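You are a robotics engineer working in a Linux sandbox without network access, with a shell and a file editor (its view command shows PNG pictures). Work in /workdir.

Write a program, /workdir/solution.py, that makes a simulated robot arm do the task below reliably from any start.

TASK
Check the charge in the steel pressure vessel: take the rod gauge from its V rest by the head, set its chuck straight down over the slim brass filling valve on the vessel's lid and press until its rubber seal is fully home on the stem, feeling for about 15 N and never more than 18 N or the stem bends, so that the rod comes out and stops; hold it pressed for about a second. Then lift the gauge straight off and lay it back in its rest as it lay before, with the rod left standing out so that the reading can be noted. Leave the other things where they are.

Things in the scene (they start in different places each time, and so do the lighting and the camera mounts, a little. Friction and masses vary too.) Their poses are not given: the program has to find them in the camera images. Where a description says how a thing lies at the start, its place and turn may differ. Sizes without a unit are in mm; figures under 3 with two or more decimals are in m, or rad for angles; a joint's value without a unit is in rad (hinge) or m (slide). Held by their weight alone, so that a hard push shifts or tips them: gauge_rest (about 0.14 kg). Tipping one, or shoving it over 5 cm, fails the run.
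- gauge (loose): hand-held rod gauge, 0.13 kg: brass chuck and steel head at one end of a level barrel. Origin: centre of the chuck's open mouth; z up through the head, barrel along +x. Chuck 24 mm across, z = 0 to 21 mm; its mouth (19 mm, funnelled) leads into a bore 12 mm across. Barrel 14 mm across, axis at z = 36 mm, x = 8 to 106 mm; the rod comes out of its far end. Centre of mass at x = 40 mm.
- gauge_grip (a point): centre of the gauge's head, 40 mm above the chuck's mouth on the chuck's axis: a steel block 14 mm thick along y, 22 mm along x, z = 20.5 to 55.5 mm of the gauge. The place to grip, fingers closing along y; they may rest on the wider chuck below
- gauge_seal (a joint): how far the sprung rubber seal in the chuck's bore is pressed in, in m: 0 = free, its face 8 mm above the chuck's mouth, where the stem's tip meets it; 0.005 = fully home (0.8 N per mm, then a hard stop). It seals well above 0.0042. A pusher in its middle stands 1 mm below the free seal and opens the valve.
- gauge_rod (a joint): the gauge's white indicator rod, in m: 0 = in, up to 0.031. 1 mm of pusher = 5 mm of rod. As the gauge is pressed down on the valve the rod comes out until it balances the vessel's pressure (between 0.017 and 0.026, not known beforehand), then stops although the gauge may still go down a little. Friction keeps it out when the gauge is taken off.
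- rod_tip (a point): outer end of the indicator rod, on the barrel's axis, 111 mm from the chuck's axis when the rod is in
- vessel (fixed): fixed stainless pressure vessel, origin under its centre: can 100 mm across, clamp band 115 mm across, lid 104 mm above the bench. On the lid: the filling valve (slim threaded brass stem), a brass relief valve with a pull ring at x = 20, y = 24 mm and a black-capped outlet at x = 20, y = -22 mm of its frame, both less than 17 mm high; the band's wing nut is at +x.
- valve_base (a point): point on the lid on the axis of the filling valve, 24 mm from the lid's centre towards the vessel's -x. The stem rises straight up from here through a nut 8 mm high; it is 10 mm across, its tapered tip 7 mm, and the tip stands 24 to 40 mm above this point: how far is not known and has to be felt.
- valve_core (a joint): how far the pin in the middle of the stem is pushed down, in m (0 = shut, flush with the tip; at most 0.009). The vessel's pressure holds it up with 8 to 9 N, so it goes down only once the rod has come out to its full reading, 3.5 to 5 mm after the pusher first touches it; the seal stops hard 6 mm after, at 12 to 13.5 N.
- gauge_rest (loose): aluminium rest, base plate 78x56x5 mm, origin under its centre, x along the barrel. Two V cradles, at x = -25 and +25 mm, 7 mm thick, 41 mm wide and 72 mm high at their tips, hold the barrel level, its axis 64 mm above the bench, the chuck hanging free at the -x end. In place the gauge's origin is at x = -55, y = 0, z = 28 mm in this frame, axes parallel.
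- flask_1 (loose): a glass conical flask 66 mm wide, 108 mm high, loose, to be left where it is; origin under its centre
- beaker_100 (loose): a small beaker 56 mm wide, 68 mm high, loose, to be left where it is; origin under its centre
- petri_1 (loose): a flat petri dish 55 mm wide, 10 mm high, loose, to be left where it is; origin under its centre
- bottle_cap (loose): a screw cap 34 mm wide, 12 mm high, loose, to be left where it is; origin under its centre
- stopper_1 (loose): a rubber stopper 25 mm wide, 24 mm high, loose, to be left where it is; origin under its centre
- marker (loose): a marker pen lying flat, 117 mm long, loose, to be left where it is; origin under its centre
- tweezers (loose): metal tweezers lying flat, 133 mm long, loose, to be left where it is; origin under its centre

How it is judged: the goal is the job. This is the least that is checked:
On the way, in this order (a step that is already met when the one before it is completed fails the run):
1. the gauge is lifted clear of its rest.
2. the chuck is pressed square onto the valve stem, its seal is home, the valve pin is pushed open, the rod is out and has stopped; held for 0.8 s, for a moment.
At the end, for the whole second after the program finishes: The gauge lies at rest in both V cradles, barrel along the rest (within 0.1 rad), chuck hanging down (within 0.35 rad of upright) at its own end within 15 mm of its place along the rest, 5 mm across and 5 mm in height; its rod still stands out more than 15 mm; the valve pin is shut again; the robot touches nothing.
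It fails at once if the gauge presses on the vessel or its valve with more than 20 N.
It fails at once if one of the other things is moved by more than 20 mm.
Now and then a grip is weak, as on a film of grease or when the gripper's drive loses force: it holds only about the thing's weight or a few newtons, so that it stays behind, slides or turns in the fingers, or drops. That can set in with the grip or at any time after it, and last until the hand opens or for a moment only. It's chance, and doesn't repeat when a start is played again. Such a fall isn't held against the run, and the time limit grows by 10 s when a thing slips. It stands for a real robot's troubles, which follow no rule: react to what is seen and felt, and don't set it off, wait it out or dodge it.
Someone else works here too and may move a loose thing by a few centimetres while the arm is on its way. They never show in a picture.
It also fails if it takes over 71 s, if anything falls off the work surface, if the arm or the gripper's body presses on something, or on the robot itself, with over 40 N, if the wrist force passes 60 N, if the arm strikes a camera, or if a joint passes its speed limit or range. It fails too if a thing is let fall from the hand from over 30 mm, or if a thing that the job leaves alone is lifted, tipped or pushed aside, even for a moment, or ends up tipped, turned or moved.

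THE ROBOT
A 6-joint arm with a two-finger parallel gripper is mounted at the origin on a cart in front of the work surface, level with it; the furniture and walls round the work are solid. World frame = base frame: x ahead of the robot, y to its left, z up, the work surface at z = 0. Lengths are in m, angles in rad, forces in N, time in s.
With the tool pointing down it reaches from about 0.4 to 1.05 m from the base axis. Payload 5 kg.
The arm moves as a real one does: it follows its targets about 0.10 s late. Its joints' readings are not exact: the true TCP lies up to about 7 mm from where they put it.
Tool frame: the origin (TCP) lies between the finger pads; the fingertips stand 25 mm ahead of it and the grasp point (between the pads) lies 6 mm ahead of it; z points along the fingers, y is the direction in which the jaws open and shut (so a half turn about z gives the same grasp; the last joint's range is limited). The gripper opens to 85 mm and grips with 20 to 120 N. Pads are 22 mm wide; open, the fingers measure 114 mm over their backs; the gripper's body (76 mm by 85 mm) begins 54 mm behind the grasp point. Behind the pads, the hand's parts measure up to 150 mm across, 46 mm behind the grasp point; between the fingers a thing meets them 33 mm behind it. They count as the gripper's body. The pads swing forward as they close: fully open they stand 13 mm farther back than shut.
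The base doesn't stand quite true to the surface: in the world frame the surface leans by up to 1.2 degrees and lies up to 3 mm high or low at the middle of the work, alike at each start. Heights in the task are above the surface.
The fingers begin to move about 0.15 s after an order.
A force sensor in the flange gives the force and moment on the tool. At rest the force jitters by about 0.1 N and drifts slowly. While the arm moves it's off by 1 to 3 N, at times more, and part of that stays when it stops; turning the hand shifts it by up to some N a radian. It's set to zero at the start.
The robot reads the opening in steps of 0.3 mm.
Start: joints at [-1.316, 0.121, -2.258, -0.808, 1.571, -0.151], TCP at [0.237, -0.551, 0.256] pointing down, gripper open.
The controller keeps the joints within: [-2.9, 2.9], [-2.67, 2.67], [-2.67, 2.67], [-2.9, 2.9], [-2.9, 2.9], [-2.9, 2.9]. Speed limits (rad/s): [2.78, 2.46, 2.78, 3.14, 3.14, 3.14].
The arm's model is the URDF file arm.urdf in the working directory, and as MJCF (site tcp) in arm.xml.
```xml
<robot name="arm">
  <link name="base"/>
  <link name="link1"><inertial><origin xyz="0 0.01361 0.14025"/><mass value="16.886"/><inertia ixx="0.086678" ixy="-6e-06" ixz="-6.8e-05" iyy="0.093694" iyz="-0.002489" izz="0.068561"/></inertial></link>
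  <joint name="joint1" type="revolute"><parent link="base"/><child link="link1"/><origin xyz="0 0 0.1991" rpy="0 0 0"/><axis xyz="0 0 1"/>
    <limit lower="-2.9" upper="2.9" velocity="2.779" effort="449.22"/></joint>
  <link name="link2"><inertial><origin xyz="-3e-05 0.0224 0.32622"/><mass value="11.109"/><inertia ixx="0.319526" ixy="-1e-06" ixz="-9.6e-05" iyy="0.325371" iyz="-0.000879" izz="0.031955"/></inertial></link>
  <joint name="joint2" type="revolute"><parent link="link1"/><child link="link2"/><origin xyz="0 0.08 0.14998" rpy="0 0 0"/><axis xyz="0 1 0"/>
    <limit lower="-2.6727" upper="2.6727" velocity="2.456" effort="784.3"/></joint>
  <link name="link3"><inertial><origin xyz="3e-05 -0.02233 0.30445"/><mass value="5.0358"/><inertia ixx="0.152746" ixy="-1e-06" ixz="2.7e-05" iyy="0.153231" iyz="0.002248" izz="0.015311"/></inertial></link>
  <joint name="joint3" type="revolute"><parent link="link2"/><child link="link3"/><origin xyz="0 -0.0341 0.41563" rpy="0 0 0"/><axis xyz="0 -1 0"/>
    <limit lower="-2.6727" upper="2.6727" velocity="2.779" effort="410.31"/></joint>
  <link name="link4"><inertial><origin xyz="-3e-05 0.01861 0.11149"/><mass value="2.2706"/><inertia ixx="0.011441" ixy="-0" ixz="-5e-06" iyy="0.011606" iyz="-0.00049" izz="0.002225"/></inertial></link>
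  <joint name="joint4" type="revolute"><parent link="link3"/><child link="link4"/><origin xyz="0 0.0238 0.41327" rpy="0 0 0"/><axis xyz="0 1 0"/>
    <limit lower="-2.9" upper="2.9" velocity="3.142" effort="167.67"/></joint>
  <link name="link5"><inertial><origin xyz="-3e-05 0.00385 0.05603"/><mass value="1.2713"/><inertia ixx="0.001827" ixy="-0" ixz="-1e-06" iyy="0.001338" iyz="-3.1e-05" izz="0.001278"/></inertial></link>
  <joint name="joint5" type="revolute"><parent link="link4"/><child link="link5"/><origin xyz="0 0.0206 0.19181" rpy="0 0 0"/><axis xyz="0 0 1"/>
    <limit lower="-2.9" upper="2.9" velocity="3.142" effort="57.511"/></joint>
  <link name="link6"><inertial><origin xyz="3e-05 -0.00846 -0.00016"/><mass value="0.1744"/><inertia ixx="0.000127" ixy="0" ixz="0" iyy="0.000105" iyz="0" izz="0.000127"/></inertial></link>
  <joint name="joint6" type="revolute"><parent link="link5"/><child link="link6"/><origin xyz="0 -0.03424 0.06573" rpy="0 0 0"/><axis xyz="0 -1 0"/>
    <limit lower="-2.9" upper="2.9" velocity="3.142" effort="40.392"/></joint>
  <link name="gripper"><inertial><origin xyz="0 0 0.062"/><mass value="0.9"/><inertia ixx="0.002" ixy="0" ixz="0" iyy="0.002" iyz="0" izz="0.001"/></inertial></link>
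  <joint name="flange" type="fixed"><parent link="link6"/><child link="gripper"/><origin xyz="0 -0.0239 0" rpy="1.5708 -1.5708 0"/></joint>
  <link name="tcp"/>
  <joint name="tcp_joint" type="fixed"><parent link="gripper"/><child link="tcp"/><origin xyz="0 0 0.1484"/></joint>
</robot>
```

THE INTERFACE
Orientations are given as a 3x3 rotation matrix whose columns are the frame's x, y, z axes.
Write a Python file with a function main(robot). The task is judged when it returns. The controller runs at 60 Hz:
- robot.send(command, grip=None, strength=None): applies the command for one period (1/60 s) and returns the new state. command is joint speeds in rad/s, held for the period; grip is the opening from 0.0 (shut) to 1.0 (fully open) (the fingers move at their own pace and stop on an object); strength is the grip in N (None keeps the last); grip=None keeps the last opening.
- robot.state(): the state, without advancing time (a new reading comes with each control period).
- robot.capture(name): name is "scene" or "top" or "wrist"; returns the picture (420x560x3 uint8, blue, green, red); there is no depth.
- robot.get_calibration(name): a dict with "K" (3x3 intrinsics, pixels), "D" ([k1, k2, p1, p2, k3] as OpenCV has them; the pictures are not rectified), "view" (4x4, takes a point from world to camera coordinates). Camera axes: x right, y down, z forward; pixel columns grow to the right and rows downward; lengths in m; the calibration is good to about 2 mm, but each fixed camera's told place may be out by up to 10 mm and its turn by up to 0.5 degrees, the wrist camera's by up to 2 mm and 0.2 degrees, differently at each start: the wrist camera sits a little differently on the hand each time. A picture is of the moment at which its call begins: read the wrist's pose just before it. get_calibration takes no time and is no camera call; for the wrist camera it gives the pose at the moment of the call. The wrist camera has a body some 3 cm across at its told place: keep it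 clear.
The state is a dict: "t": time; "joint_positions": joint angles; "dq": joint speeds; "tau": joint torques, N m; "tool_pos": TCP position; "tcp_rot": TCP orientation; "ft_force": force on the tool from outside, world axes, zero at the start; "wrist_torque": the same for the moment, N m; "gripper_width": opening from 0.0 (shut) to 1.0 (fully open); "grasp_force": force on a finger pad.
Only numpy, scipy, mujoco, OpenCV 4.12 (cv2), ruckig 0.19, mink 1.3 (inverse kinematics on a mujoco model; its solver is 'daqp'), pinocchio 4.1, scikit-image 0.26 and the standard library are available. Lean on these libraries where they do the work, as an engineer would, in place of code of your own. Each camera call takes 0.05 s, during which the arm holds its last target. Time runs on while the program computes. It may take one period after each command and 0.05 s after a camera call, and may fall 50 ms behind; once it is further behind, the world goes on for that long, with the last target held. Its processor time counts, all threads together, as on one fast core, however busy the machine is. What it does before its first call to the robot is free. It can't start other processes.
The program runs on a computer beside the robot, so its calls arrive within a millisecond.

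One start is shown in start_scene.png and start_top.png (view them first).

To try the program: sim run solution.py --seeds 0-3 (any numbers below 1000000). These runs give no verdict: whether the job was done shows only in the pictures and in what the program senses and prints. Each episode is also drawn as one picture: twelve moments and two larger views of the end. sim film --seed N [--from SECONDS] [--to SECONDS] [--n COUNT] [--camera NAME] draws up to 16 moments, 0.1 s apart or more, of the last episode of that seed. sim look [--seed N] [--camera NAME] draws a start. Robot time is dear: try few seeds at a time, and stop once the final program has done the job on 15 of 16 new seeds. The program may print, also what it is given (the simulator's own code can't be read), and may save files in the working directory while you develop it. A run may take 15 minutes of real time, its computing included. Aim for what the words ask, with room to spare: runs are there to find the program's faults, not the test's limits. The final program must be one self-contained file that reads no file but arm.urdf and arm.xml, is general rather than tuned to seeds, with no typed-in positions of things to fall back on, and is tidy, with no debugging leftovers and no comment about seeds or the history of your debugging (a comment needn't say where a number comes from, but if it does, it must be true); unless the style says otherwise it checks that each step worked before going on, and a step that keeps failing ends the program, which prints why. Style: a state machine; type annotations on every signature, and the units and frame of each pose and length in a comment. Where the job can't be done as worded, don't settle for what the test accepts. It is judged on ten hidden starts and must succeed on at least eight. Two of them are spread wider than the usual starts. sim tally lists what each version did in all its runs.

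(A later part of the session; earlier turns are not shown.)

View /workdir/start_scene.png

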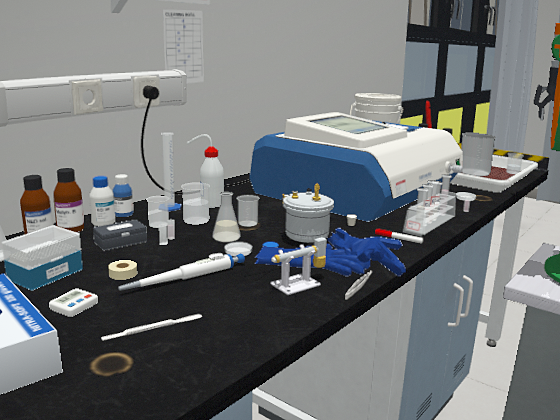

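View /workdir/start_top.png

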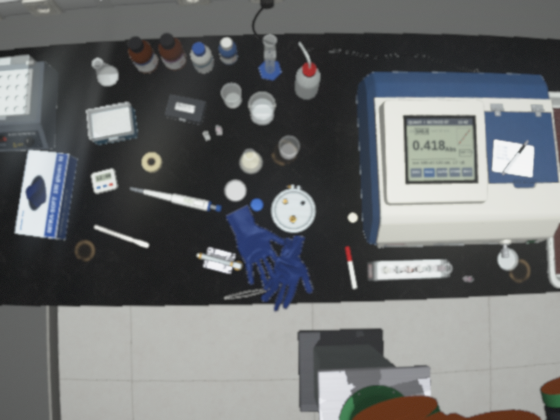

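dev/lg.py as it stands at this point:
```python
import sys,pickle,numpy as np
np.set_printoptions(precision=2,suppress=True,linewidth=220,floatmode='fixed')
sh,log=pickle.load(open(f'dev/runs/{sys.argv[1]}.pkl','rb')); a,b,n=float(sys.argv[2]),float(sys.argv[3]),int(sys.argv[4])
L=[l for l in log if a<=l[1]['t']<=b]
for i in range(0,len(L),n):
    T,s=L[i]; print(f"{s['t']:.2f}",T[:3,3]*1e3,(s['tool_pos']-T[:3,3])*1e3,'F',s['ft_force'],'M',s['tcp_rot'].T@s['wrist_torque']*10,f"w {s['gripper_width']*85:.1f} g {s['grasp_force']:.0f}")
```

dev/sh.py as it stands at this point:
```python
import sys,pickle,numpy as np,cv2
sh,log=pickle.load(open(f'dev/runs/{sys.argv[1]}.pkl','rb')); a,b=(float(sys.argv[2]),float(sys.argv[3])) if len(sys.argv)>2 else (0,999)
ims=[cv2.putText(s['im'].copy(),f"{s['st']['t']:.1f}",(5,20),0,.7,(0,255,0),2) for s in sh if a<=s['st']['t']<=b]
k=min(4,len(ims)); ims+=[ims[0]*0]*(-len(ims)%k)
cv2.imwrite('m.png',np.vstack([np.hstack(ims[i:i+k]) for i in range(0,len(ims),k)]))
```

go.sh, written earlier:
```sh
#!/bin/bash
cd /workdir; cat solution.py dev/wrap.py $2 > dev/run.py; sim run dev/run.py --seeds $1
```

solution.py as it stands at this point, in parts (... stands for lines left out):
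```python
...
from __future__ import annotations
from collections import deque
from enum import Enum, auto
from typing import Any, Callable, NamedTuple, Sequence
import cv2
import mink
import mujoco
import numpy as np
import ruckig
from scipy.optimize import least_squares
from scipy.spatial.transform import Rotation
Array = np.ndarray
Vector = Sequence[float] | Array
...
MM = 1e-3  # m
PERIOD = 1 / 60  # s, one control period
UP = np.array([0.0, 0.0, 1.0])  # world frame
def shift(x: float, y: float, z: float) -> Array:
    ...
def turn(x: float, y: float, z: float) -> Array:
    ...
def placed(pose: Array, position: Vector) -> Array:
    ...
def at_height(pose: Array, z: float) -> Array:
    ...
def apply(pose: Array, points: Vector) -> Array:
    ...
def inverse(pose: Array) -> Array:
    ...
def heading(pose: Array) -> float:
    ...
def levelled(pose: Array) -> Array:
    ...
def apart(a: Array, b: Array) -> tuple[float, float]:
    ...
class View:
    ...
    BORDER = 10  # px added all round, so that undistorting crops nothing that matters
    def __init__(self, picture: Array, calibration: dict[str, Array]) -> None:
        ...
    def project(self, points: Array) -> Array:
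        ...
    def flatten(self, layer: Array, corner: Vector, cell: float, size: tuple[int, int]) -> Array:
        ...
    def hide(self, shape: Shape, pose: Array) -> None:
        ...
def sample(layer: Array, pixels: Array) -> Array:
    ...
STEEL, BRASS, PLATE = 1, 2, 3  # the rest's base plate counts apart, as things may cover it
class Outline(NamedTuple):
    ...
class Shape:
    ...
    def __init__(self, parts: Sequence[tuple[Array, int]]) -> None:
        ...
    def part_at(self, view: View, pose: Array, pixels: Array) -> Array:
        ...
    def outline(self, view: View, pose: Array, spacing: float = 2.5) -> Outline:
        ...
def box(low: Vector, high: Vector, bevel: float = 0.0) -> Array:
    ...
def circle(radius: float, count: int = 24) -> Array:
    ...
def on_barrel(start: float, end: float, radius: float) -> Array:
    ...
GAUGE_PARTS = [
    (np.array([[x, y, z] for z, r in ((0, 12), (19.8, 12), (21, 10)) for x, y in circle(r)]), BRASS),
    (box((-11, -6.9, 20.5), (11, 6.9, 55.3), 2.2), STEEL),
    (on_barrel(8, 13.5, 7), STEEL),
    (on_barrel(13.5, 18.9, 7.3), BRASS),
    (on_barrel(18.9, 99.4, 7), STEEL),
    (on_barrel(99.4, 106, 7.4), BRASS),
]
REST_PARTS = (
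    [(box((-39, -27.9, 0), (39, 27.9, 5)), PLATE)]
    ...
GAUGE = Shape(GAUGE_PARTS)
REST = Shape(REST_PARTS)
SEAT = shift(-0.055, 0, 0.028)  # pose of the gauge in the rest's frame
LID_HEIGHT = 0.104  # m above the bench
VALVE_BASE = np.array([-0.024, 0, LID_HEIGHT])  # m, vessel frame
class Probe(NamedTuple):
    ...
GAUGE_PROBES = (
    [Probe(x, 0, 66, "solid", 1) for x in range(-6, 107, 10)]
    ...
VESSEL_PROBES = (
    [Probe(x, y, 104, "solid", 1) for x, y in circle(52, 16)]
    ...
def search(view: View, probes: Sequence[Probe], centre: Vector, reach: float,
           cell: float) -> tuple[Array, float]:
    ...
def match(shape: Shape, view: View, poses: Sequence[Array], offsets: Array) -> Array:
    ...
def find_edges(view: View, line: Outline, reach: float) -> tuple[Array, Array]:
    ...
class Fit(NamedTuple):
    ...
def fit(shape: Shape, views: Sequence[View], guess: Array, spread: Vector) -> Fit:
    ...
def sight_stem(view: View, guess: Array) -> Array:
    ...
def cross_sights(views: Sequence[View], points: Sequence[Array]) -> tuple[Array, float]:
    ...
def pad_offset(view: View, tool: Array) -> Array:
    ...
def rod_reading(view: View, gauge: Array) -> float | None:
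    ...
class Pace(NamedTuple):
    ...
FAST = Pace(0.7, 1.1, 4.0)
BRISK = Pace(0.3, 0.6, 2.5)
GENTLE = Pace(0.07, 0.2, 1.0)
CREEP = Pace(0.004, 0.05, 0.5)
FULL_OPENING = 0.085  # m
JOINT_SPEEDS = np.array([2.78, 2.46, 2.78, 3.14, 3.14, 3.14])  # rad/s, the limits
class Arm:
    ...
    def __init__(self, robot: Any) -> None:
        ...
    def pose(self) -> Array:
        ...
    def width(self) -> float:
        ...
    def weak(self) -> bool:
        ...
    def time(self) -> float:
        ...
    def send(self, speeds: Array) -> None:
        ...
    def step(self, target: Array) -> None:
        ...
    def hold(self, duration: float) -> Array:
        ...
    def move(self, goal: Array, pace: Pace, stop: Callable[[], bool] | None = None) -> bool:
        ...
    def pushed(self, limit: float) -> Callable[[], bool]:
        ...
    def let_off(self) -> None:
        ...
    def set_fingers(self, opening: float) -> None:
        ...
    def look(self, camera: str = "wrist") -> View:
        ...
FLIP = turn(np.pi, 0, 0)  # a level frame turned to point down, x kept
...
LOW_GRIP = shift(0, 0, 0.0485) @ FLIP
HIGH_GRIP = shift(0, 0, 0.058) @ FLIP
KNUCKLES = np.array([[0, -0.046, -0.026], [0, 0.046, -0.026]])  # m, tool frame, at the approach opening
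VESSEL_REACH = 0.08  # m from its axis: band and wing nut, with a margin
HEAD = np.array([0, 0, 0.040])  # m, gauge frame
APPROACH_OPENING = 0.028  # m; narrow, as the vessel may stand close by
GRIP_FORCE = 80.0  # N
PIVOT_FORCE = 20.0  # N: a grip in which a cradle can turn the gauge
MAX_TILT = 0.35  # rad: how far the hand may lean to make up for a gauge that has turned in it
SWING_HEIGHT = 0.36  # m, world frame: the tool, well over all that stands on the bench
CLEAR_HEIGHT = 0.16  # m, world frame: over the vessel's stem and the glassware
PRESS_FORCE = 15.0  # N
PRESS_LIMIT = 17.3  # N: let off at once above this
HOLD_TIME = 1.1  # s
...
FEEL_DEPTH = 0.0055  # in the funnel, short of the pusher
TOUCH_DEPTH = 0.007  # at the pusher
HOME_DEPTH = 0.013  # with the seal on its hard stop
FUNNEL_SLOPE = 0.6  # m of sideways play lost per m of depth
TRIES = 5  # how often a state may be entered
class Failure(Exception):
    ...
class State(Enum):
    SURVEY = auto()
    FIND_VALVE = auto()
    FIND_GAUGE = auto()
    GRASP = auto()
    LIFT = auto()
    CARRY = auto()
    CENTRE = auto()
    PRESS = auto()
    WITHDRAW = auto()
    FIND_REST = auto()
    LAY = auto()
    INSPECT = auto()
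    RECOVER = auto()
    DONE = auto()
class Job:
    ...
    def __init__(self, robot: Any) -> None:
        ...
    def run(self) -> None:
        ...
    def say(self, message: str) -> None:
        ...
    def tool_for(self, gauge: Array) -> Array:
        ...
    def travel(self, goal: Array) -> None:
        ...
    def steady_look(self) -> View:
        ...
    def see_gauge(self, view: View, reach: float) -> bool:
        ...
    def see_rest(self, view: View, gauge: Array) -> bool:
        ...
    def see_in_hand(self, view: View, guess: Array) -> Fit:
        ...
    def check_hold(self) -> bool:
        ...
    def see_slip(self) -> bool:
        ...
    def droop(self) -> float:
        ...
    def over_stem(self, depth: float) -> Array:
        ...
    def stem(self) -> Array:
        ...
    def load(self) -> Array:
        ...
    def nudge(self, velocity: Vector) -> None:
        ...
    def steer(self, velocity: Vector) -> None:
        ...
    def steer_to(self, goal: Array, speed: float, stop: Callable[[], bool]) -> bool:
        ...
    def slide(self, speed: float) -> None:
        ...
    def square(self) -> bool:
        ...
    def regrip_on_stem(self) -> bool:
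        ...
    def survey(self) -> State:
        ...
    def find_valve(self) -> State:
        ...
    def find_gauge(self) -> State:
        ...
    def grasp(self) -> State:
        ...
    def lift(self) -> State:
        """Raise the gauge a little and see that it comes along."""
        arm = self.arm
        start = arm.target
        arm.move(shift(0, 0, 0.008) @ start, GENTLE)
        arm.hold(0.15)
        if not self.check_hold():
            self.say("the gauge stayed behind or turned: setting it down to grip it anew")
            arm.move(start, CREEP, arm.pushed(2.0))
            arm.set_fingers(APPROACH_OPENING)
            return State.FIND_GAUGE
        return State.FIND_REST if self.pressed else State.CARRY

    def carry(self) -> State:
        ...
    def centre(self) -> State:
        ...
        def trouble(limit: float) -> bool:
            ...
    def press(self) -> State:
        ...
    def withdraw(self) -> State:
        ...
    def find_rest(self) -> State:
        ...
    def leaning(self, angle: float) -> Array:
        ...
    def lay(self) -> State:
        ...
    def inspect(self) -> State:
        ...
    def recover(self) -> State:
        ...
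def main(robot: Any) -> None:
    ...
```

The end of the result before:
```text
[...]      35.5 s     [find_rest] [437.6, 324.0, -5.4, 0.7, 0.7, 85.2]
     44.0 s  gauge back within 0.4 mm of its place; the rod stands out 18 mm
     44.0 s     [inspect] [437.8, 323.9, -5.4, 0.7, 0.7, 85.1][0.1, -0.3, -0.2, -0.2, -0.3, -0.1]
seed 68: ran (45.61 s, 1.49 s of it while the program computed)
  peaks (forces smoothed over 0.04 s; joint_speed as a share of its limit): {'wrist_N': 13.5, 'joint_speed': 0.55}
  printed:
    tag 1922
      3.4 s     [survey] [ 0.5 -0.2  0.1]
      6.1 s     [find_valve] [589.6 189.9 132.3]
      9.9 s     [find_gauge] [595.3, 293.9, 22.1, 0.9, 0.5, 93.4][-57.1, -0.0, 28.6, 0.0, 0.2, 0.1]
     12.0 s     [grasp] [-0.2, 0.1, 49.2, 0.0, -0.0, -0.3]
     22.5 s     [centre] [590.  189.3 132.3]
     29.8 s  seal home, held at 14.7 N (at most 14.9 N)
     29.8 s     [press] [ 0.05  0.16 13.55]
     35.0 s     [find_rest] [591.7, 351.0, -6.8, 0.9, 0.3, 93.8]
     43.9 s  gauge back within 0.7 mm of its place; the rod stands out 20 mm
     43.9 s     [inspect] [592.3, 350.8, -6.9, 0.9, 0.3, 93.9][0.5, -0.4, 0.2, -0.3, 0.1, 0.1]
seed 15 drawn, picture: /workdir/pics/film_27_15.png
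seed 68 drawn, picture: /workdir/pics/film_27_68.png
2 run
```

```bash
cd /workdir && cat > dev/h_weak.py <<'E'

def _weak(job,state,delay,duration,force=3.0):
    """from `delay` s after `state` is first entered, regulate the pad force to `force` for `duration` s or until the hand opens"""
    rec=job.arm.robot; send=rec.send; w=dict(t0=None,g=None,done=False)
    f=getattr(job,state)
    def entered():
        if w['t0'] is None: w['t0']=job.arm.time+delay
        return f()
    setattr(job,state,entered)
    def s(c,grip=None,strength=None):
        t=job.arm.time
        if w['t0'] is not None and not w['done'] and t>=w['t0']:
            if w['g'] is None: w['g']=_G0; job.say('   << weak')
            if t>w['t0']+duration or grip*85>15: w['done']=True; job.say('   >> weak over')
            else:
                if t>w['t0']+.4: w['g']+=np.clip(.002*(job.arm.state['grasp_force']-force),-.01,.01)
                grip=w['g']/85
        return send(c,grip=grip,strength=strength)
    rec.send=s
_G0=13.6
E
(cat dev/h_weak.py; echo "def _hack(job): _weak(job,'carry',1.5,99)") > dev/h.py; dev/go.sh 3 dev/h.py; python dev/lg.py 7358 14 18 6
```

```text
seed 3: ran (40.98 s, 0.52 s of it while the program computed)
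  peaks (forces smoothed over 0.04 s; joint_speed as a share of its limit): {'wrist_N': 10.98, 'joint_speed': 0.65}
  printed:
    tag 7358
      3.5 s     [survey] [ 0.4  0.2 -0.5]
      6.3 s     [find_valve] [507.2 344.8 131.9]
     10.3 s     [find_gauge] [560.5, 83.1, 23.3, 1.0, 0.9, 76.6][-57.6, -0.0, 28.4, 0.2, 0.5, 0.1]
     12.5 s     [grasp] [-0.1, 0.0, 49.0, 0.0, -0.1, -0.2]
     13.3 s  the gauge stayed behind or turned: setting it down to grip it anew
     19.0 s     [find_gauge] [559.7, 82.9, 23.3, 1.9, 0.7, 76.6][-57.9, 0.6, 28.3, 1.0, 0.3, 0.0]
     21.2 s     [grasp] [-0.2, -0.1, 49.0, 0.0, -0.1, -0.2]
     22.0 s  the gauge stayed behind or turned: setting it down to grip it anew
     29.1 s     [find_gauge] [560.0, 82.7, 23.3, 1.5, 0.7, 76.7][-58.1, 0.3, 28.2, 0.6, 0.3, 0.0]
     31.2 s     [grasp] [-0.2, -0.0, 49.0, 0.0, -0.1, -0.2]
     33.6 s     << weak
     35.4 s  the gauge is no longer in the hand
     35.8 s     >> weak over
     36.6 s     [recover] [-0.2, -0.0, 49.0, 0.0, -0.1, -0.2]
     38.3 s  the gauge isn't seen on its rest
     38.3 s     [inspect] [573.3, 139.1, -5.3, 0.9, 0.4, 76.7][-0.0, 0.0, 0.0, -0.0, 0.0, 0.0]
     38.6 s  the gauge isn't seen on its rest
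     38.6 s     [inspect] [573.3, 139.1, -5.3, 0.9, 0.4, 76.7][-0.0, 0.0, 0.0, -0.0, 0.0, 0.0]
     38.9 s  the gauge isn't seen on its rest
     38.9 s     [inspect] [573.3, 139.1, -5.3, 0.9, 0.4, 76.7][-0.0, 0.0, 0.0, -0.0, 0.0, 0.0]
     39.2 s  the gauge isn't seen on its rest
     39.2 s     [inspect] [573.3, 139.1, -5.3, 0.9, 0.4, 76.7][-0.0, 0.0, 0.0, -0.0, 0.0, 0.0]
     39.6 s  the gauge isn't seen on its rest
     39.6 s     [inspect] [573.3, 139.1, -5.3, 0.9, 0.4, 76.7][-0.0, 0.0, 0.0, -0.0, 0.0, 0.0]
    Stopped: step INSPECT was tried 5 times
seed 3 drawn, picture: /workdir/pics/film_28_3.png
1 run
14.01 [562.43  83.60  80.75] [-0.00 -0.01 -0.10] F [-1.92 -0.95 -0.32] M [ 0.04 -0.23 -0.15] w 27.9 g 0
14.11 [562.43  83.60  80.75] [0.33 0.00 0.25] F [-1.96 -0.66 -0.71] M [ 0.09 -0.11 -0.11] w 27.9 g 0
14.21 [562.43  83.60  80.75] [0.33 0.03 0.33] F [-2.07 -0.97 -0.50] M [ 0.10 -0.19 -0.05] w 27.9 g 0
14.31 [562.43  83.60  80.80] [0.38 0.00 0.28] F [-1.80 -0.70 -0.72] M [ 0.20 -0.14 -0.08] w 27.9 g 0
14.41 [562.43  83.60  82.16] [ 0.38  0.01 -1.02] F [-1.74 -0.91 -0.74] M [ 0.18 -0.20 -0.09] w 27.9 g 0
14.51 [562.43  83.60  87.26] [ 0.27  0.02 -5.43] F [-2.12 -0.35 -1.15] M [ 0.19 -0.22 -0.14] w 27.9 g 0
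14.61 [562.43  83.60  98.06] [  0.39  -0.02 -12.19] F [-1.88 -1.36 -1.41] M [ 0.11 -0.19 -0.08] w 27.9 g 0
14.71 [562.43  83.60 114.52] [ -0.09  -0.00 -18.68] F [-2.44 -0.87 -1.58] M [ 0.04 -0.18 -0.16] w 27.9 g 0
14.81 [562.43  83.60 134.66] [ -0.30   0.02 -22.15] F [-1.54 -1.60 -0.96] M [ 0.14 -0.17 -0.04] w 27.9 g 0
14.91 [562.43  83.60 155.96] [  0.24  -0.00 -21.62] F [-2.41 -1.79 -1.32] M [ 0.15 -0.25 -0.16] w 27.9 g 0
15.01 [562.43  83.60 175.93] [  0.44  -0.01 -18.22] F [-2.66 -2.22 -1.15] M [ 0.15 -0.23 -0.19] w 27.9 g 0
15.11 [562.43  83.60 192.07] [  0.28   0.02 -12.76] F [-1.18 -0.41  0.64] M [ 0.14 -0.20 -0.06] w 27.9 g 0
15.21 [562.43  83.60 202.48] [ 1.12 -0.00 -4.94] F [-3.09 -0.80  0.17] M [ 0.30 -0.29 -0.08] w 27.9 g 0
15.31 [562.43  83.60 207.27] [1.87 0.00 2.17] F [-2.48 -1.16 -0.16] M [ 0.16 -0.19 -0.11] w 27.9 g 0
15.41 [562.43  83.60 208.47] [ 1.78 -0.01  4.67] F [-1.72 -1.21  0.02] M [ 0.17 -0.21 -0.18] w 27.9 g 0
15.51 [562.39  83.62 208.50] [ 0.69 -0.02  1.85] F [-1.05 -1.10 -0.49] M [ 0.13 -0.17 -0.05] w 27.9 g 0
15.61 [561.18  84.23 208.50] [ 0.97 -0.63 -1.56] F [-1.84 -0.81 -0.48] M [ 0.20 -0.19 -0.05] w 27.9 g 0
15.71 [556.61  86.51 208.50] [ 4.88 -2.49 -2.24] F [-0.62 -1.52 -0.17] M [-0.28 -0.22 -0.03] w 27.9 g 0
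15.81 [547.12  91.24 208.50] [10.45 -5.15 -1.61] F [-0.56 -1.67 -0.48] M [-0.51 -0.30  0.03] w 27.9 g 0
15.91 [533.99  97.80 208.50] [13.60 -6.92 -1.03] F [-0.68 -1.55 -0.91] M [-0.30 -0.22 -0.02] w 27.9 g 0
16.01 [519.45 105.06 208.50] [13.93 -7.26 -0.35] F [-1.43 -1.92 -0.86] M [ 0.06 -0.28  0.04] w 27.9 g 0
16.11 [505.74 111.90 208.50] [12.66 -6.68  0.31] F [-2.29 -1.09 -1.99] M [ 0.20 -0.25 -0.11] w 27.9 g 0
16.21 [495.10 117.22 208.50] [ 9.39 -5.03  0.69] F [-1.08 -1.59 -0.01] M [ 0.38 -0.24 -0.13] w 27.9 g 0
16.31 [489.32 120.10 208.50] [ 4.64 -2.46  1.06] F [-1.80 -1.31  0.08] M [ 0.66 -0.23  0.01] w 27.9 g 0
16.41 [487.45 121.03 208.50] [ 1.31 -0.48  1.33] F [-2.78 -1.61 -0.19] M [ 0.54 -0.27 -0.07] w 27.9 g 0
16.51 [487.29 121.11 208.50] [0.70 0.12 1.30] F [-1.52 -1.79 -0.24] M [ 0.16 -0.34 -0.13] w 27.9 g 0
16.61 [487.29 121.11 208.50] [0.45 0.13 0.33] F [-1.72 -1.05 -0.29] M [ 0.26 -0.30 -0.03] w 27.9 g 0
16.76 [487.29 121.11 208.50] [ 0.22  0.16 -0.42] F [-1.65 -1.27 -0.14] M [ 0.25 -0.25 -0.13] w 27.9 g 0
16.86 [487.87 120.80 208.50] [-0.30  0.44 -0.36] F [-2.07 -1.29 -0.33] M [ 0.30 -0.26 -0.01] w 27.9 g 0
16.96 [491.03 119.13 208.50] [-3.24  1.72 -0.28] F [-2.12 -0.86 -0.01] M [ 0.42 -0.20 -0.17] w 27.9 g 0
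17.06 [498.77 115.03 208.50] [-7.83  4.16  0.77] F [-2.58 -0.22  0.01] M [ 0.66 -0.17 -0.09] w 27.9 g 0
17.16 [510.70 108.71 208.50] [-11.33   6.39   1.96] F [-2.33  0.05 -1.33] M [ 0.65 -0.16 -0.14] w 27.9 g 0
17.26 [524.66 101.31 208.50] [-12.60   7.22   1.76] F [-2.30 -1.51 -1.78] M [ 0.49 -0.24 -0.16] w 27.9 g 0
17.36 [538.44  94.01 208.50] [-11.96   6.67   0.44] F [-2.19 -1.72 -0.34] M [ 0.30 -0.31 -0.12] w 27.9 g 0
17.46 [549.83  87.97 208.50] [-9.57  5.04 -0.81] F [-1.97 -1.64 -1.23] M [ 0.03 -0.30 -0.05] w 27.9 g 0
17.56 [556.77  84.30 208.50] [-5.30  2.65 -1.20] F [-2.46 -1.08 -0.23] M [-0.09 -0.40 -0.11] w 27.9 g 0
17.66 [559.37  82.92 208.50] [-1.27  0.59 -0.86] F [-1.54 -1.97 -0.45] M [-0.14 -0.38 -0.09] w 27.9 g 0
17.76 [559.74  82.72 208.50] [ 0.29 -0.13 -0.16] F [-1.42 -0.79 -0.28] M [ 0.09 -0.27 -0.17] w 27.9 g 0
17.86 [559.74  82.72 208.26] [ 0.42 -0.12  0.87] F [-2.26 -0.67 -0.38] M [ 0.29 -0.31 -0.21] w 27.9 g 0
17.96 [559.74  82.72 205.93] [ 0.64 -0.18  3.81] F [-2.22 -0.97 -0.46] M [ 0.44 -0.28 -0.09] w 27.9 g 0
```

```bash
cd /workdir && python dev/lg.py 7358 12.2 13.5 5; echo; python dev/lg.py 7358 20.9 22.2 5; echo;  python dev/lg.py 7358 33.5 35.4 4; python dev/sh.py 7358 10 37
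```

View /workdir/m.png

```text
12.21 [561.51  83.63  71.78] [ 0.70 -0.04  0.87] F [-2.33 -0.80 -0.19] M [ 0.18 -0.16 -0.11] w 18.0 g 0
12.29 [561.51  83.63  71.78] [ 0.70 -0.04  0.90] F [-2.82 -1.25  2.50] M [ 1.55 -0.16 -0.32] w 13.2 g 61
12.38 [561.51  83.63  71.78] [ 0.74 -0.02  0.94] F [-3.58 -1.18  1.94] M [ 2.42  0.12 -0.60] w 12.9 g 79
12.46 [561.51  83.63  71.78] [ 0.74 -0.05  0.92] F [-3.22 -1.39  1.98] M [ 2.27  0.17 -0.55] w 12.9 g 79
12.59 [561.51  83.63  71.87] [ 0.70 -0.02  0.70] F [-2.55 -1.07 -0.11] M [ 0.38 -0.56 -0.14] w 13.4 g 34
12.68 [561.51  83.63  72.55] [ 0.69 -0.02 -0.07] F [-1.97 -1.29  0.09] M [ 0.22 -0.65 -0.15] w 13.7 g 10
12.76 [561.51  83.63  74.13] [ 0.63 -0.05 -1.65] F [-1.66 -1.11  0.12] M [-1.23 -0.04  0.16] w 13.7 g 9
12.84 [561.51  83.63  76.18] [ 0.45 -0.01 -3.20] F [-2.02 -0.81 -1.38] M [-0.37 -0.15  0.21] w 13.7 g 9
12.93 [561.51  83.63  78.11] [ 0.98 -0.03 -2.77] F [-1.87 -0.81 -2.28] M [ 0.77 -0.07 -0.44] w 13.7 g 9
13.01 [561.51  83.63  79.37] [ 1.58 -0.02 -0.70] F [-2.07 -0.69 -1.42] M [ 0.81  0.06 -0.42] w 13.7 g 8
13.09 [561.51  83.63  79.76] [ 1.77 -0.02  1.50] F [-2.37 -0.66 -1.30] M [ 0.78  0.12 -0.40] w 13.7 g 8
13.18 [561.51  83.63  79.78] [ 1.66 -0.03  2.40] F [-1.64 -1.02 -1.82] M [ 0.02 -0.64 -0.04] w 12.6 g 83
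13.26 [561.51  83.63  79.78] [ 1.36 -0.03  1.97] F [-1.92 -1.54 -1.58] M [-0.69  0.04  0.21] w 12.6 g 83
13.39 [562.43  83.60  80.75] [-0.01 -0.01 -0.08] F [ 0.34 -1.93  6.11] M [-4.28  5.76  1.73] w 12.6 g 84
13.47 [562.43  83.60  80.75] [-0.31  0.03 -0.45] F [ 1.20 -1.78  9.32] M [-5.62  8.92  2.25] w 12.6 g 84

20.91 [561.39  83.06  71.76] [ 0.65 -0.02  0.80] F [-2.10 -1.24 -0.49] M [ 0.09 -0.19 -0.15] w 18.0 g 0
20.99 [561.39  83.06  71.76] [ 0.64 -0.02  0.77] F [-3.03 -1.41  2.58] M [ 1.44 -0.26 -0.39] w 13.2 g 61
21.07 [561.39  83.06  71.76] [ 0.71 -0.05  0.88] F [-3.41 -1.19  2.21] M [ 2.24  0.11 -0.65] w 12.9 g 79
21.16 [561.39  83.06  71.76] [ 0.72 -0.00  0.86] F [-2.96 -1.27  1.40] M [ 1.54 -0.23 -0.41] w 12.9 g 79
21.29 [561.39  83.06  71.85] [ 0.69 -0.01  0.73] F [-2.74 -1.11 -0.43] M [ 0.89 -0.01 -0.34] w 13.7 g 9
21.38 [561.39  83.06  72.53] [ 0.67 -0.02  0.02] F [-2.41 -1.27 -0.10] M [ 0.60  0.09 -0.34] w 14.0 g 7
21.46 [561.39  83.06  74.11] [ 0.55 -0.05 -1.63] F [-1.36 -1.24  0.47] M [-1.19  0.02  0.24] w 14.0 g 6
21.54 [561.39  83.06  76.15] [ 0.37 -0.03 -3.18] F [-2.42 -1.18 -1.47] M [-0.58 -0.14  0.14] w 14.0 g 6
21.62 [561.39  83.06  78.09] [ 0.92 -0.03 -2.76] F [-2.57 -1.08 -1.03] M [ 0.92 -0.23 -0.49] w 14.0 g 6
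21.71 [561.39  83.06  79.35] [ 1.73 -0.04 -0.63] F [-1.40 -0.87 -1.45] M [-0.13 -0.76  0.06] w 12.6 g 83
21.79 [561.39  83.06  79.73] [ 1.99 -0.07  1.59] F [-1.66 -0.94 -1.43] M [-0.02 -0.80 -0.07] w 12.6 g 83
21.88 [561.39  83.06  79.76] [ 1.80 -0.03  2.48] F [-1.54 -0.87 -1.54] M [ 0.06 -0.70 -0.12] w 12.6 g 83
21.96 [561.39  83.06  79.76] [ 1.38 -0.04  1.99] F [-2.06 -1.05 -1.93] M [ 0.04 -0.77 -0.15] w 12.6 g 83
22.09 [561.39  83.06  79.75] [ 0.73 -0.07  0.67] F [-1.80 -1.17 -2.07] M [ 0.01 -0.69 -0.07] w 12.6 g 83
22.18 [561.39  83.06  79.63] [ 0.53 -0.02  0.37] F [-1.61 -1.16 -1.51] M [-0.07 -0.77 -0.08] w 12.6 g 83

33.51 [560.99  84.90 209.05] [-0.50 -1.74 -2.38] F [-2.61 -1.35 -1.13] M [-0.10 -0.87 -0.01] w 12.9 g 78
33.58 [560.32  88.19 209.05] [-0.12 -4.26 -3.02] F [-1.37 -2.02 -1.47] M [-0.05 -1.05 -0.07] w 12.9 g 78
33.64 [559.15  93.94 209.05] [ 0.78 -7.80 -2.76] F [-1.58 -1.10 -1.56] M [-0.19 -1.27 -0.14] w 12.9 g 78
33.71 [557.45 102.31 209.05] [  1.94 -11.76  -2.04] F [-1.33 -1.03 -1.82] M [-0.26 -1.36 -0.07] w 12.9 g 78
33.77 [555.22 113.28 209.05] [  3.32 -15.69  -0.91] F [-0.69 -2.23 -1.65] M [-0.22 -1.35 -0.05] w 13.7 g 23
33.84 [552.46 126.87 209.05] [  4.76 -19.38   0.38] F [-1.54 -0.73 -1.36] M [-0.29 -1.41 -0.06] w 13.7 g 18
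33.91 [549.20 142.95 209.05] [  5.88 -22.70   1.25] F [-1.39 -1.58 -2.95] M [-0.38 -1.22  0.03] w 13.7 g 18
33.98 [545.55 160.92 209.05] [  6.23 -25.57   1.42] F [-1.23 -1.96 -1.28] M [-0.31 -1.18 -0.01] w 13.7 g 18
34.04 [541.66 180.05 209.05] [  5.87 -27.51   1.26] F [-0.98 -3.54 -0.60] M [-0.13 -1.15 -0.04] w 13.7 g 18
34.11 [537.69 199.63 209.05] [  5.47 -28.36   1.15] F [-0.86 -2.26 -1.18] M [ 0.06 -1.04 -0.01] w 13.7 g 18
34.17 [533.71 219.23 209.05] [  5.29 -28.30   1.22] F [-1.22 -2.50 -1.75] M [ 0.13 -0.85 -0.06] w 13.7 g 18
34.24 [529.73 238.83 209.05] [  5.26 -27.97   1.30] F [-2.24 -1.45 -2.54] M [ 0.02 -0.78 -0.07] w 13.7 g 16
34.31 [525.78 258.25 209.05] [  5.30 -27.57   1.42] F [-0.76 -2.15 -2.67] M [ 0.11 -0.78 -0.06] w 13.7 g 13
34.38 [522.01 276.86 209.05] [  5.17 -26.48   1.55] F [-2.79 -2.19 -1.98] M [ 0.16 -0.83 -0.13] w 13.7 g 11
34.44 [518.54 293.92 209.05] [  4.76 -24.40   1.56] F [-2.64 -2.13 -0.82] M [ 0.16 -0.63 -0.10] w 13.7 g 9
34.51 [515.53 308.73 209.05] [  4.03 -21.16   1.44] F [-2.02 -0.19 -0.78] M [ 0.22 -0.52 -0.09] w 13.7 g 7
34.58 [513.05 320.93 209.05] [  3.15 -17.16   1.28] F [-1.50 -1.38 -2.09] M [ 0.42 -0.34 -0.10] w 14.0 g 5
34.64 [511.11 330.53 209.05] [  2.26 -13.00   1.05] F [-1.49 -0.55 -1.57] M [ 0.35 -0.13 -0.10] w 14.0 g 3
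34.71 [509.69 337.51 209.05] [ 1.50 -8.99  0.91] F [-1.95 -0.67 -1.41] M [ 0.46  0.50 -0.08] w 14.0 g 1
34.77 [508.80 341.90 209.05] [ 0.92 -5.51  0.72] F [-1.80 -0.96 -0.99] M [ 0.47  0.33 -0.07] w 14.0 g 0
34.84 [508.34 344.15 209.05] [ 0.60 -2.76  0.60] F [-1.64 -0.85  0.05] M [ 0.20  0.05 -0.05] w 14.0 g 0
34.91 [508.17 344.97 209.05] [ 0.48 -1.04  0.56] F [-1.80 -1.05 -0.04] M [ 0.15 -0.03  0.00] w 14.0 g 0
34.98 [508.15 345.08 209.05] [ 0.45 -0.39  0.59] F [-1.79 -1.28 -0.07] M [ 0.21 -0.27 -0.03] w 14.0 g 0
35.09 [508.15 345.08 209.05] [ 0.43 -0.34  0.57] F [-2.00 -1.78 -0.26] M [ 0.09 -0.28  0.01] w 14.0 g 0
35.16 [508.15 345.08 209.05] [ 0.37 -0.34  0.51] F [-2.24 -1.65 -0.54] M [ 0.09 -0.36 -0.13] w 13.7 g 0
35.23 [508.15 345.08 209.05] [ 0.39 -0.31  0.54] F [-1.73 -1.78 -0.18] M [ 0.12 -0.35 -0.02] w 13.7 g 0
35.29 [508.15 345.08 209.05] [ 0.37 -0.32  0.56] F [-1.94 -1.65 -0.33] M [ 0.12 -0.38 -0.08] w 13.7 g 0
35.36 [508.15 345.08 209.05] [ 0.36 -0.34  0.51] F [-2.09 -1.78 -0.52] M [ 0.06 -0.42 -0.05] w 13.7 g 0
```

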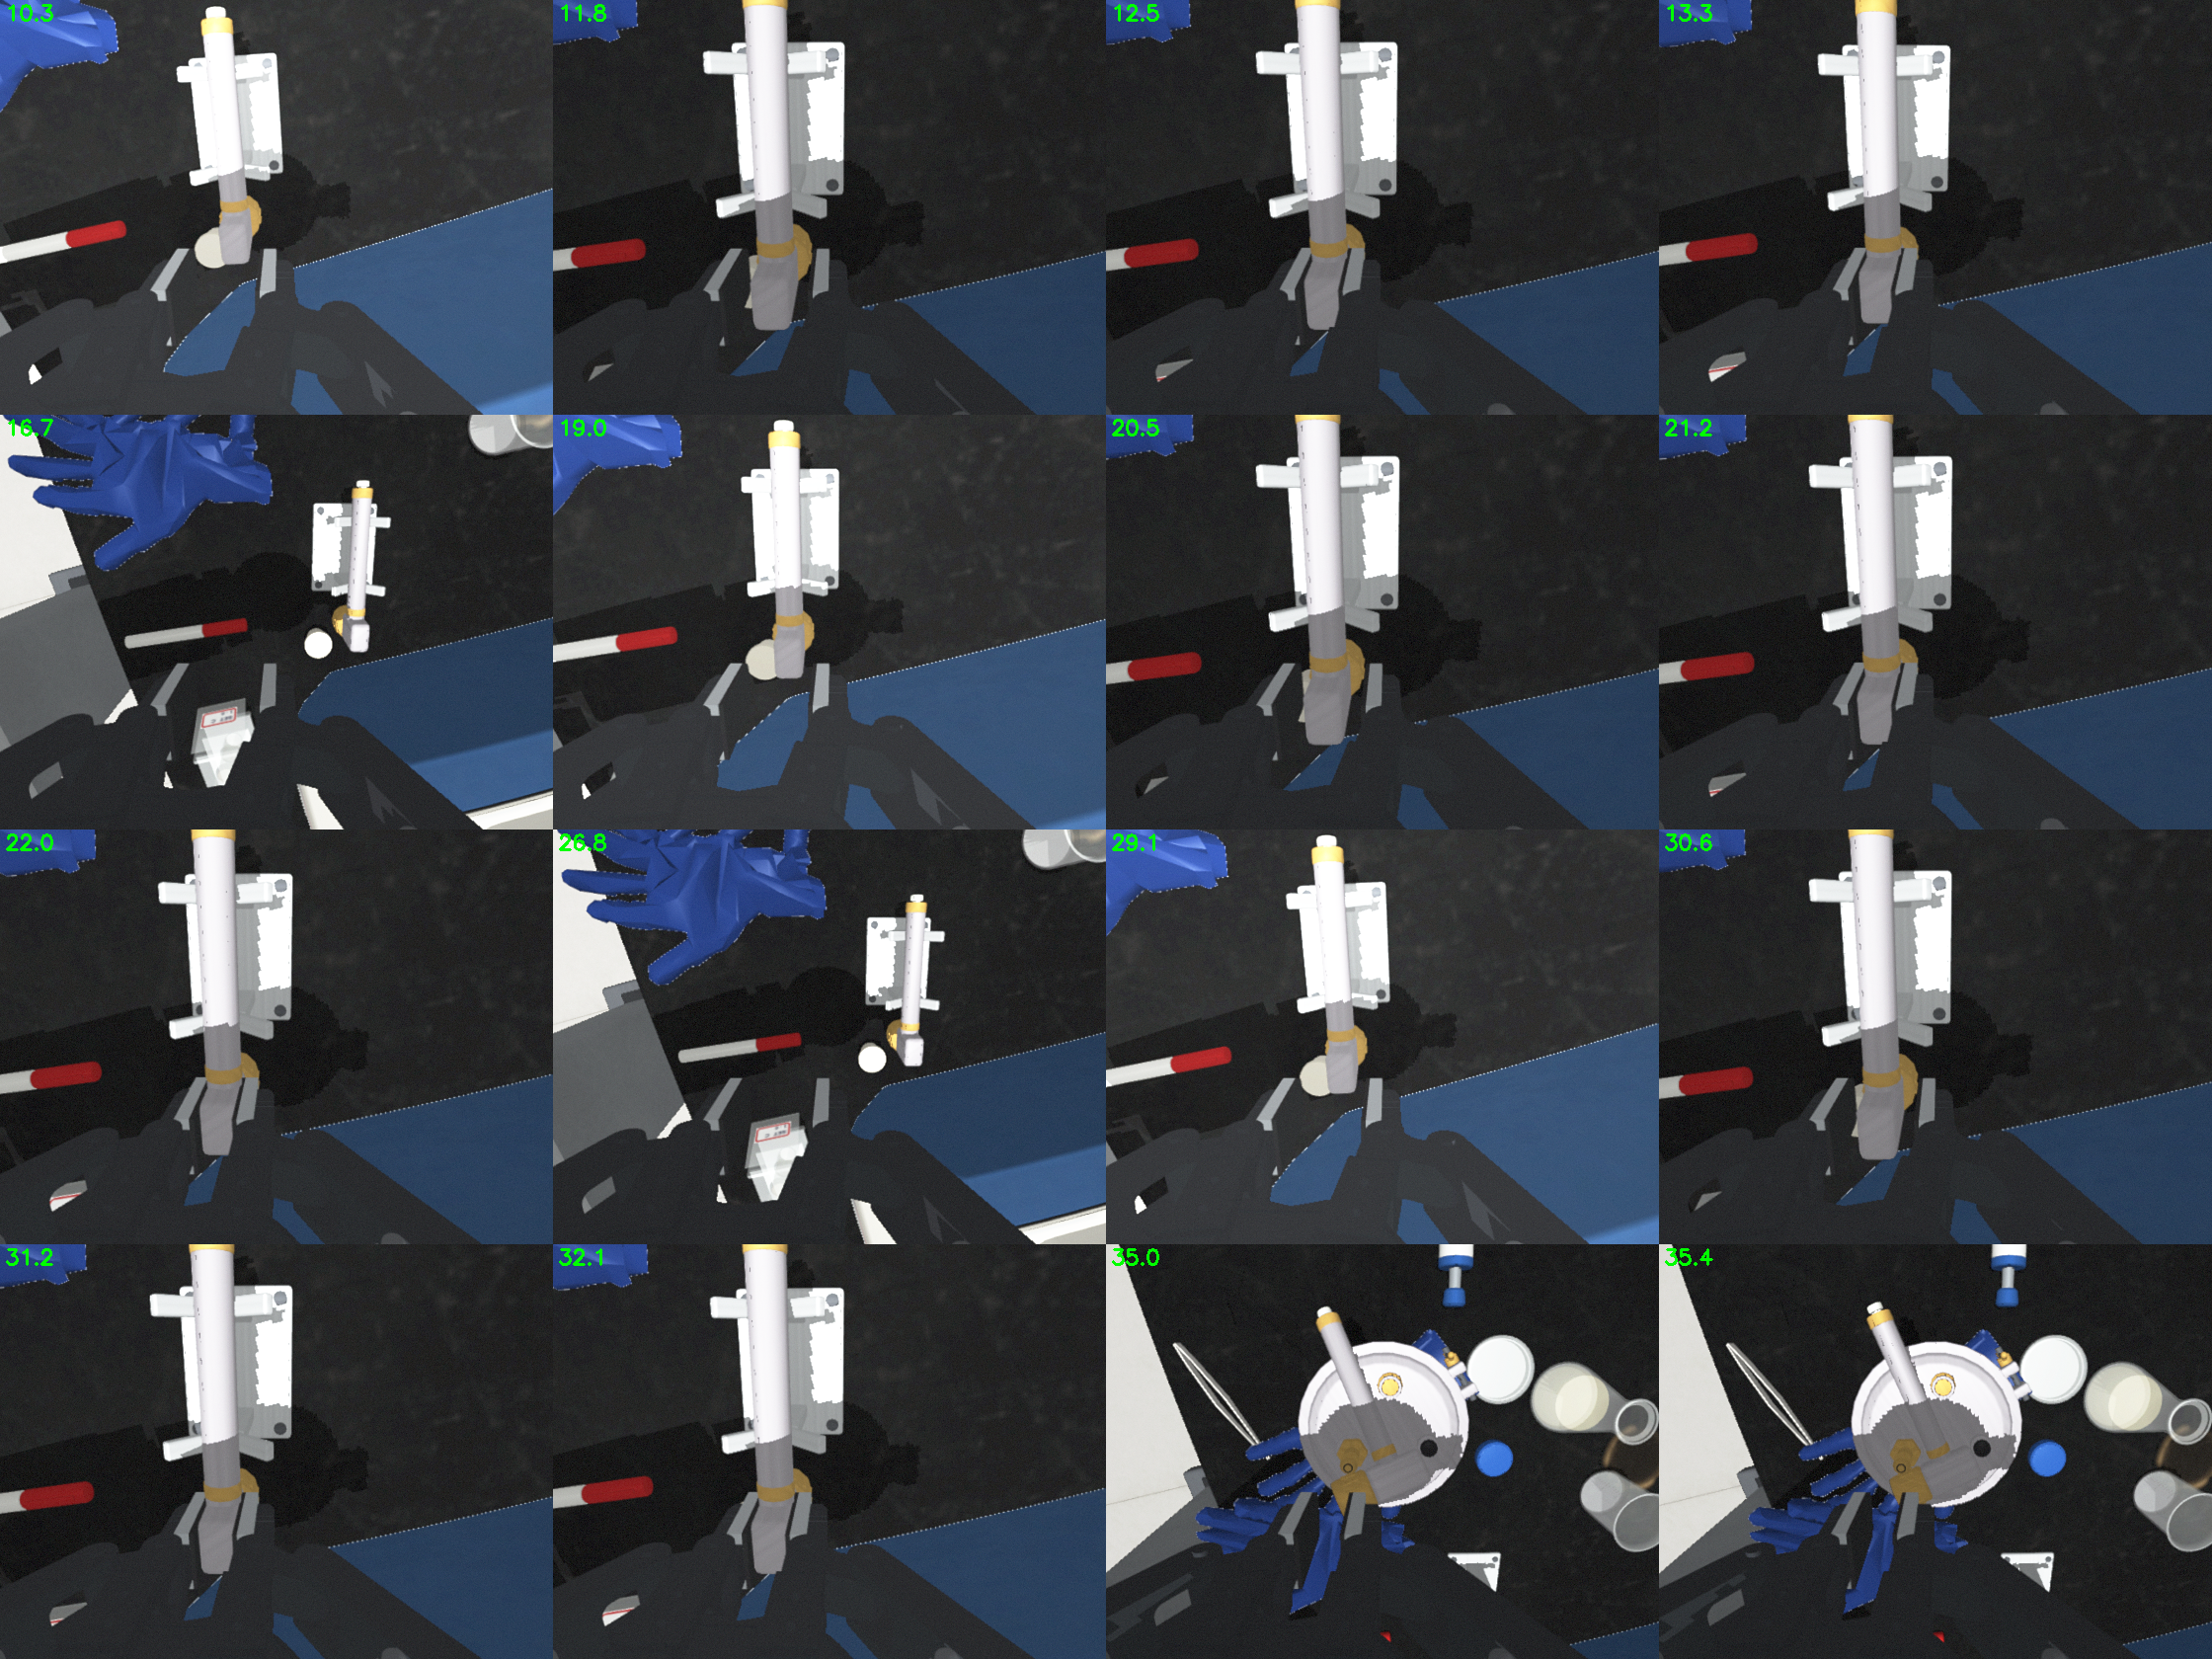

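```bash
cd /workdir && python - <<'E'
s=open('solution.py').read()
def rep(a,b,n=1):
    global s
    assert s.count(a)==n,(a,s.count(a))
    s=s.replace(a,b)
rep('''            arm.move(start, CREEP, arm.pushed(2.0))
            arm.set_fingers(APPROACH_OPENING)
            return State.FIND_GAUGE
''','''            arm.move(start, CREEP, arm.pushed(2.0))
            arm.set_fingers(APPROACH_OPENING)
            return State.GRASP
''')
open('solution.py','w').write(s)
h=open('dev/h_weak.py').read()
h=h.replace("                if t>w['t0']+.4: w['g']+=np.clip(.002*(job.arm.state['grasp_force']-force),-.01,.01)\n","").replace("_G0=13.6","_G0=13.81")
open('dev/h_weak.py','w').write(h)
E
(cat dev/h_weak.py; echo "def _hack(job): _weak(job,'carry',1.2,99)") > dev/h.py; dev/go.sh 3 dev/h.py; python dev/lg.py 7358 14 18 6
```

```text
seed 3: ran (66.83 s, 2.63 s of it while the program computed)
  peaks (forces smoothed over 0.04 s; joint_speed as a share of its limit): {'wrist_N': 14.63, 'joint_speed': 0.65}
  printed:
    tag 7358
      3.5 s     [survey] [ 0.4  0.2 -0.5]
      6.2 s     [find_valve] [507.2 344.8 131.9]
     10.3 s     [find_gauge] [560.6, 83.1, 23.3, 0.9, 0.8, 76.6][-57.6, -0.1, 28.6, -0.0, 0.4, 0.0]
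     12.4 s     [grasp] [-0.1, -0.0, 49.1, 0.0, -0.1, -0.2]
     14.5 s     << weak
     16.6 s  the gauge slipped; it now droops by 0.02 rad in the hand
     16.6 s     [recover] [-0.6, 0.1, 48.4, 0.0, -0.9, -0.3]
     18.6 s     [find_rest] [573.2, 139.2, -5.7, 1.0, 0.4, 76.7]
     24.4 s     >> weak over
     27.5 s     [inspect] [573.7, 139.0, -5.7, 0.9, 0.4, 76.7][-0.1, -0.1, 0.2, -0.2, 0.1, 0.0]
     30.9 s     [find_gauge] [560.9, 83.0, 23.4, 0.9, 0.8, 76.8][-57.7, -0.1, 28.3, 0.0, 0.4, 0.0]
     33.0 s     [grasp] [-0.2, -0.0, 49.2, 0.0, -0.1, -0.2]
     43.3 s     [centre] [508.  344.2 131.9]
     50.6 s  seal home, held at 16.3 N (at most 16.4 N)
     50.6 s     [press] [-0.89  0.99 13.51]
     56.3 s     [find_rest] [573.3, 139.2, -5.4, 0.9, 0.4, 76.9]
     65.0 s  gauge back within 0.6 mm of its place; the rod stands out 22 mm
     65.0 s     [inspect] [573.3, 138.9, -5.5, 0.9, 0.4, 76.9][0.2, -0.5, -0.1, -0.7, 0.0, -0.1]
seed 3 drawn, picture: /workdir/pics/film_29_3.png
1 run
14.01 [561.54  83.59 162.28] [ -0.75  -0.01 -22.03] F [-2.67 -1.16 -1.49] M [-0.05 -0.69 -0.02] w 12.9 g 78
14.11 [561.54  83.59 181.50] [ -1.01   0.01 -18.32] F [-3.36 -0.37 -1.96] M [ 0.18 -0.77 -0.14] w 12.9 g 78
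14.21 [561.54  83.59 196.16] [ -0.79  -0.00 -12.02] F [-2.80 -1.48 -1.60] M [ 0.22 -0.80 -0.03] w 12.9 g 78
14.31 [561.54  83.59 204.90] [ 0.19  0.01 -4.04] F [-1.23 -0.58 -1.63] M [ 0.20 -0.74 -0.07] w 12.9 g 78
14.41 [561.54  83.59 208.43] [ 0.81 -0.05  2.14] F [-1.60 -1.41 -1.19] M [ 0.27 -0.77 -0.11] w 12.9 g 78
14.51 [561.54  83.59 209.08] [ 0.69 -0.05  3.18] F [-2.03 -0.67 -1.84] M [ 0.13 -0.76 -0.07] w 12.9 g 78
14.61 [561.49  83.83 209.08] [-0.14 -0.27  0.13] F [-1.96 -1.32 -1.53] M [ 0.13 -0.78 -0.09] w 12.9 g 78
14.71 [561.03  86.11 209.08] [-0.47 -2.27 -2.69] F [-2.25 -1.05 -1.94] M [ 0.05 -0.87 -0.02] w 13.7 g 7
14.81 [559.65  92.85 209.08] [ 0.48 -6.83 -2.94] F [-1.71 -2.29 -1.52] M [-0.04 -1.21 -0.03] w 13.7 g 7
14.91 [557.09 105.39 209.08] [  2.35 -12.75  -1.70] F [-2.13 -2.70 -1.93] M [-0.08 -1.37 -0.08] w 13.7 g 7
15.01 [553.33 123.81 209.08] [  4.28 -18.48  -0.04] F [-2.34 -3.38 -2.06] M [-0.18 -1.40 -0.03] w 13.7 g 7
15.11 [548.42 147.87 209.08] [  5.52 -23.47   0.88] F [-0.71 -1.49 -0.23] M [-0.25 -1.20  0.04] w 13.7 g 7
15.21 [542.73 175.77 209.08] [  5.67 -27.14   0.98] F [-3.13 -1.67 -1.42] M [ 0.05 -1.23 -0.06] w 13.7 g 7
15.31 [536.74 205.09 209.08] [  5.77 -28.32   1.48] F [-2.88 -2.04 -1.68] M [ 0.13 -0.94 -0.16] w 13.7 g 7
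15.41 [530.74 234.48 209.08] [  5.71 -27.96   1.75] F [-1.21 -0.30 -1.95] M [ 0.15 -0.86 -0.05] w 13.7 g 7
15.51 [524.81 263.54 209.08] [  5.50 -27.32   1.68] F [-0.51 -1.46 -1.83] M [ 0.10 -0.80 -0.01] w 13.7 g 7
15.61 [519.35 290.29 209.08] [  4.84 -24.95   1.46] F [-1.44 -1.07 -2.39] M [ 0.26 -0.62 -0.10] w 13.7 g 7
15.71 [514.85 312.36 209.08] [  3.79 -20.08   1.34] F [-0.45 -1.35 -1.62] M [ 0.28 -0.43 -0.12] w 13.7 g 7
15.81 [511.53 328.58 209.08] [  2.54 -13.91   1.15] F [-1.83 -0.82 -2.33] M [ 0.37 -0.26 -0.03] w 13.7 g 7
15.91 [509.42 338.93 209.08] [ 1.36 -7.98  0.87] F [-1.75 -0.75 -2.14] M [ 0.41 -0.25 -0.06] w 13.7 g 7
16.01 [508.44 343.74 209.08] [ 0.58 -3.31  0.51] F [-1.82 -1.22 -2.00] M [ 0.35 -0.34 -0.05] w 13.7 g 7
16.11 [508.19 344.97 209.08] [ 0.35 -0.74  0.43] F [-2.29 -1.28 -2.59] M [ 0.27 -0.64 -0.15] w 13.7 g 7
16.26 [508.18 345.01 209.08] [ 0.38 -0.35  0.50] F [-1.89 -1.89 -1.41] M [ 0.10 -0.97 -0.10] w 13.7 g 7
16.36 [508.18 345.01 209.08] [ 0.32 -0.34  0.44] F [-2.07 -1.87 -1.60] M [ 0.13 -0.95 -0.02] w 13.7 g 7
16.46 [508.18 345.01 209.08] [ 0.33 -0.32  0.47] F [-2.00 -1.63 -1.67] M [ 0.12 -0.97 -0.14] w 13.7 g 7
16.56 [508.18 345.01 209.08] [ 0.35 -0.29  0.49] F [-2.35 -1.75 -1.81] M [ 0.20 -1.04 -0.07] w 13.7 g 7
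16.97 [508.18 344.96 209.08] [ 0.67 -0.11  0.79] F [-2.21 -1.94 -1.91] M [ 0.21 -0.92 -0.15] w 13.7 g 7
17.07 [508.07 343.61 209.07] [0.80 1.27 0.85] F [-2.35 -1.63 -1.86] M [ 0.15 -0.93 -0.11] w 13.7 g 7
17.17 [507.69 338.52 209.06] [1.19 5.93 0.75] F [-1.86 -0.78 -2.30] M [ 0.26 -0.55 -0.08] w 13.7 g 7
17.27 [506.89 327.75 209.03] [ 1.82 12.17  0.46] F [-1.19 -0.43 -2.78] M [ 0.17 -0.08 -0.06] w 13.7 g 7
17.37 [505.63 311.00 208.98] [ 1.62 17.62 -0.27] F [-1.69 -0.74 -2.22] M [ 0.21 -0.12 -0.13] w 13.7 g 7
17.47 [503.94 288.31 208.91] [ 1.50 22.58 -0.29] F [-1.38 -0.55 -2.65] M [ 0.28 -0.33 -0.04] w 13.7 g 7
17.57 [501.89 260.94 208.83] [ 1.92 26.76  0.39] F [-2.45  0.44 -1.62] M [ 0.23 -0.31 -0.05] w 13.7 g 7
17.67 [499.67 231.33 208.74] [ 2.06 28.84  0.75] F [-1.08 -1.63 -1.55] M [ 0.21 -0.58 -0.09] w 13.7 g 7
17.77 [497.46 201.72 208.66] [ 1.87 28.58  0.90] F [-0.42 -0.39 -1.41] M [ 0.25 -0.83 -0.05] w 13.7 g 7
17.87 [495.41 174.35 208.58] [ 1.56 26.06  1.05] F [-3.31  0.83 -1.96] M [ 0.16 -0.97 -0.08] w 13.7 g 7
17.97 [493.71 151.67 208.51] [ 1.17 21.18  1.28] F [-1.59 -1.86 -1.33] M [ 0.27 -1.33 -0.08] w 13.7 g 7
```

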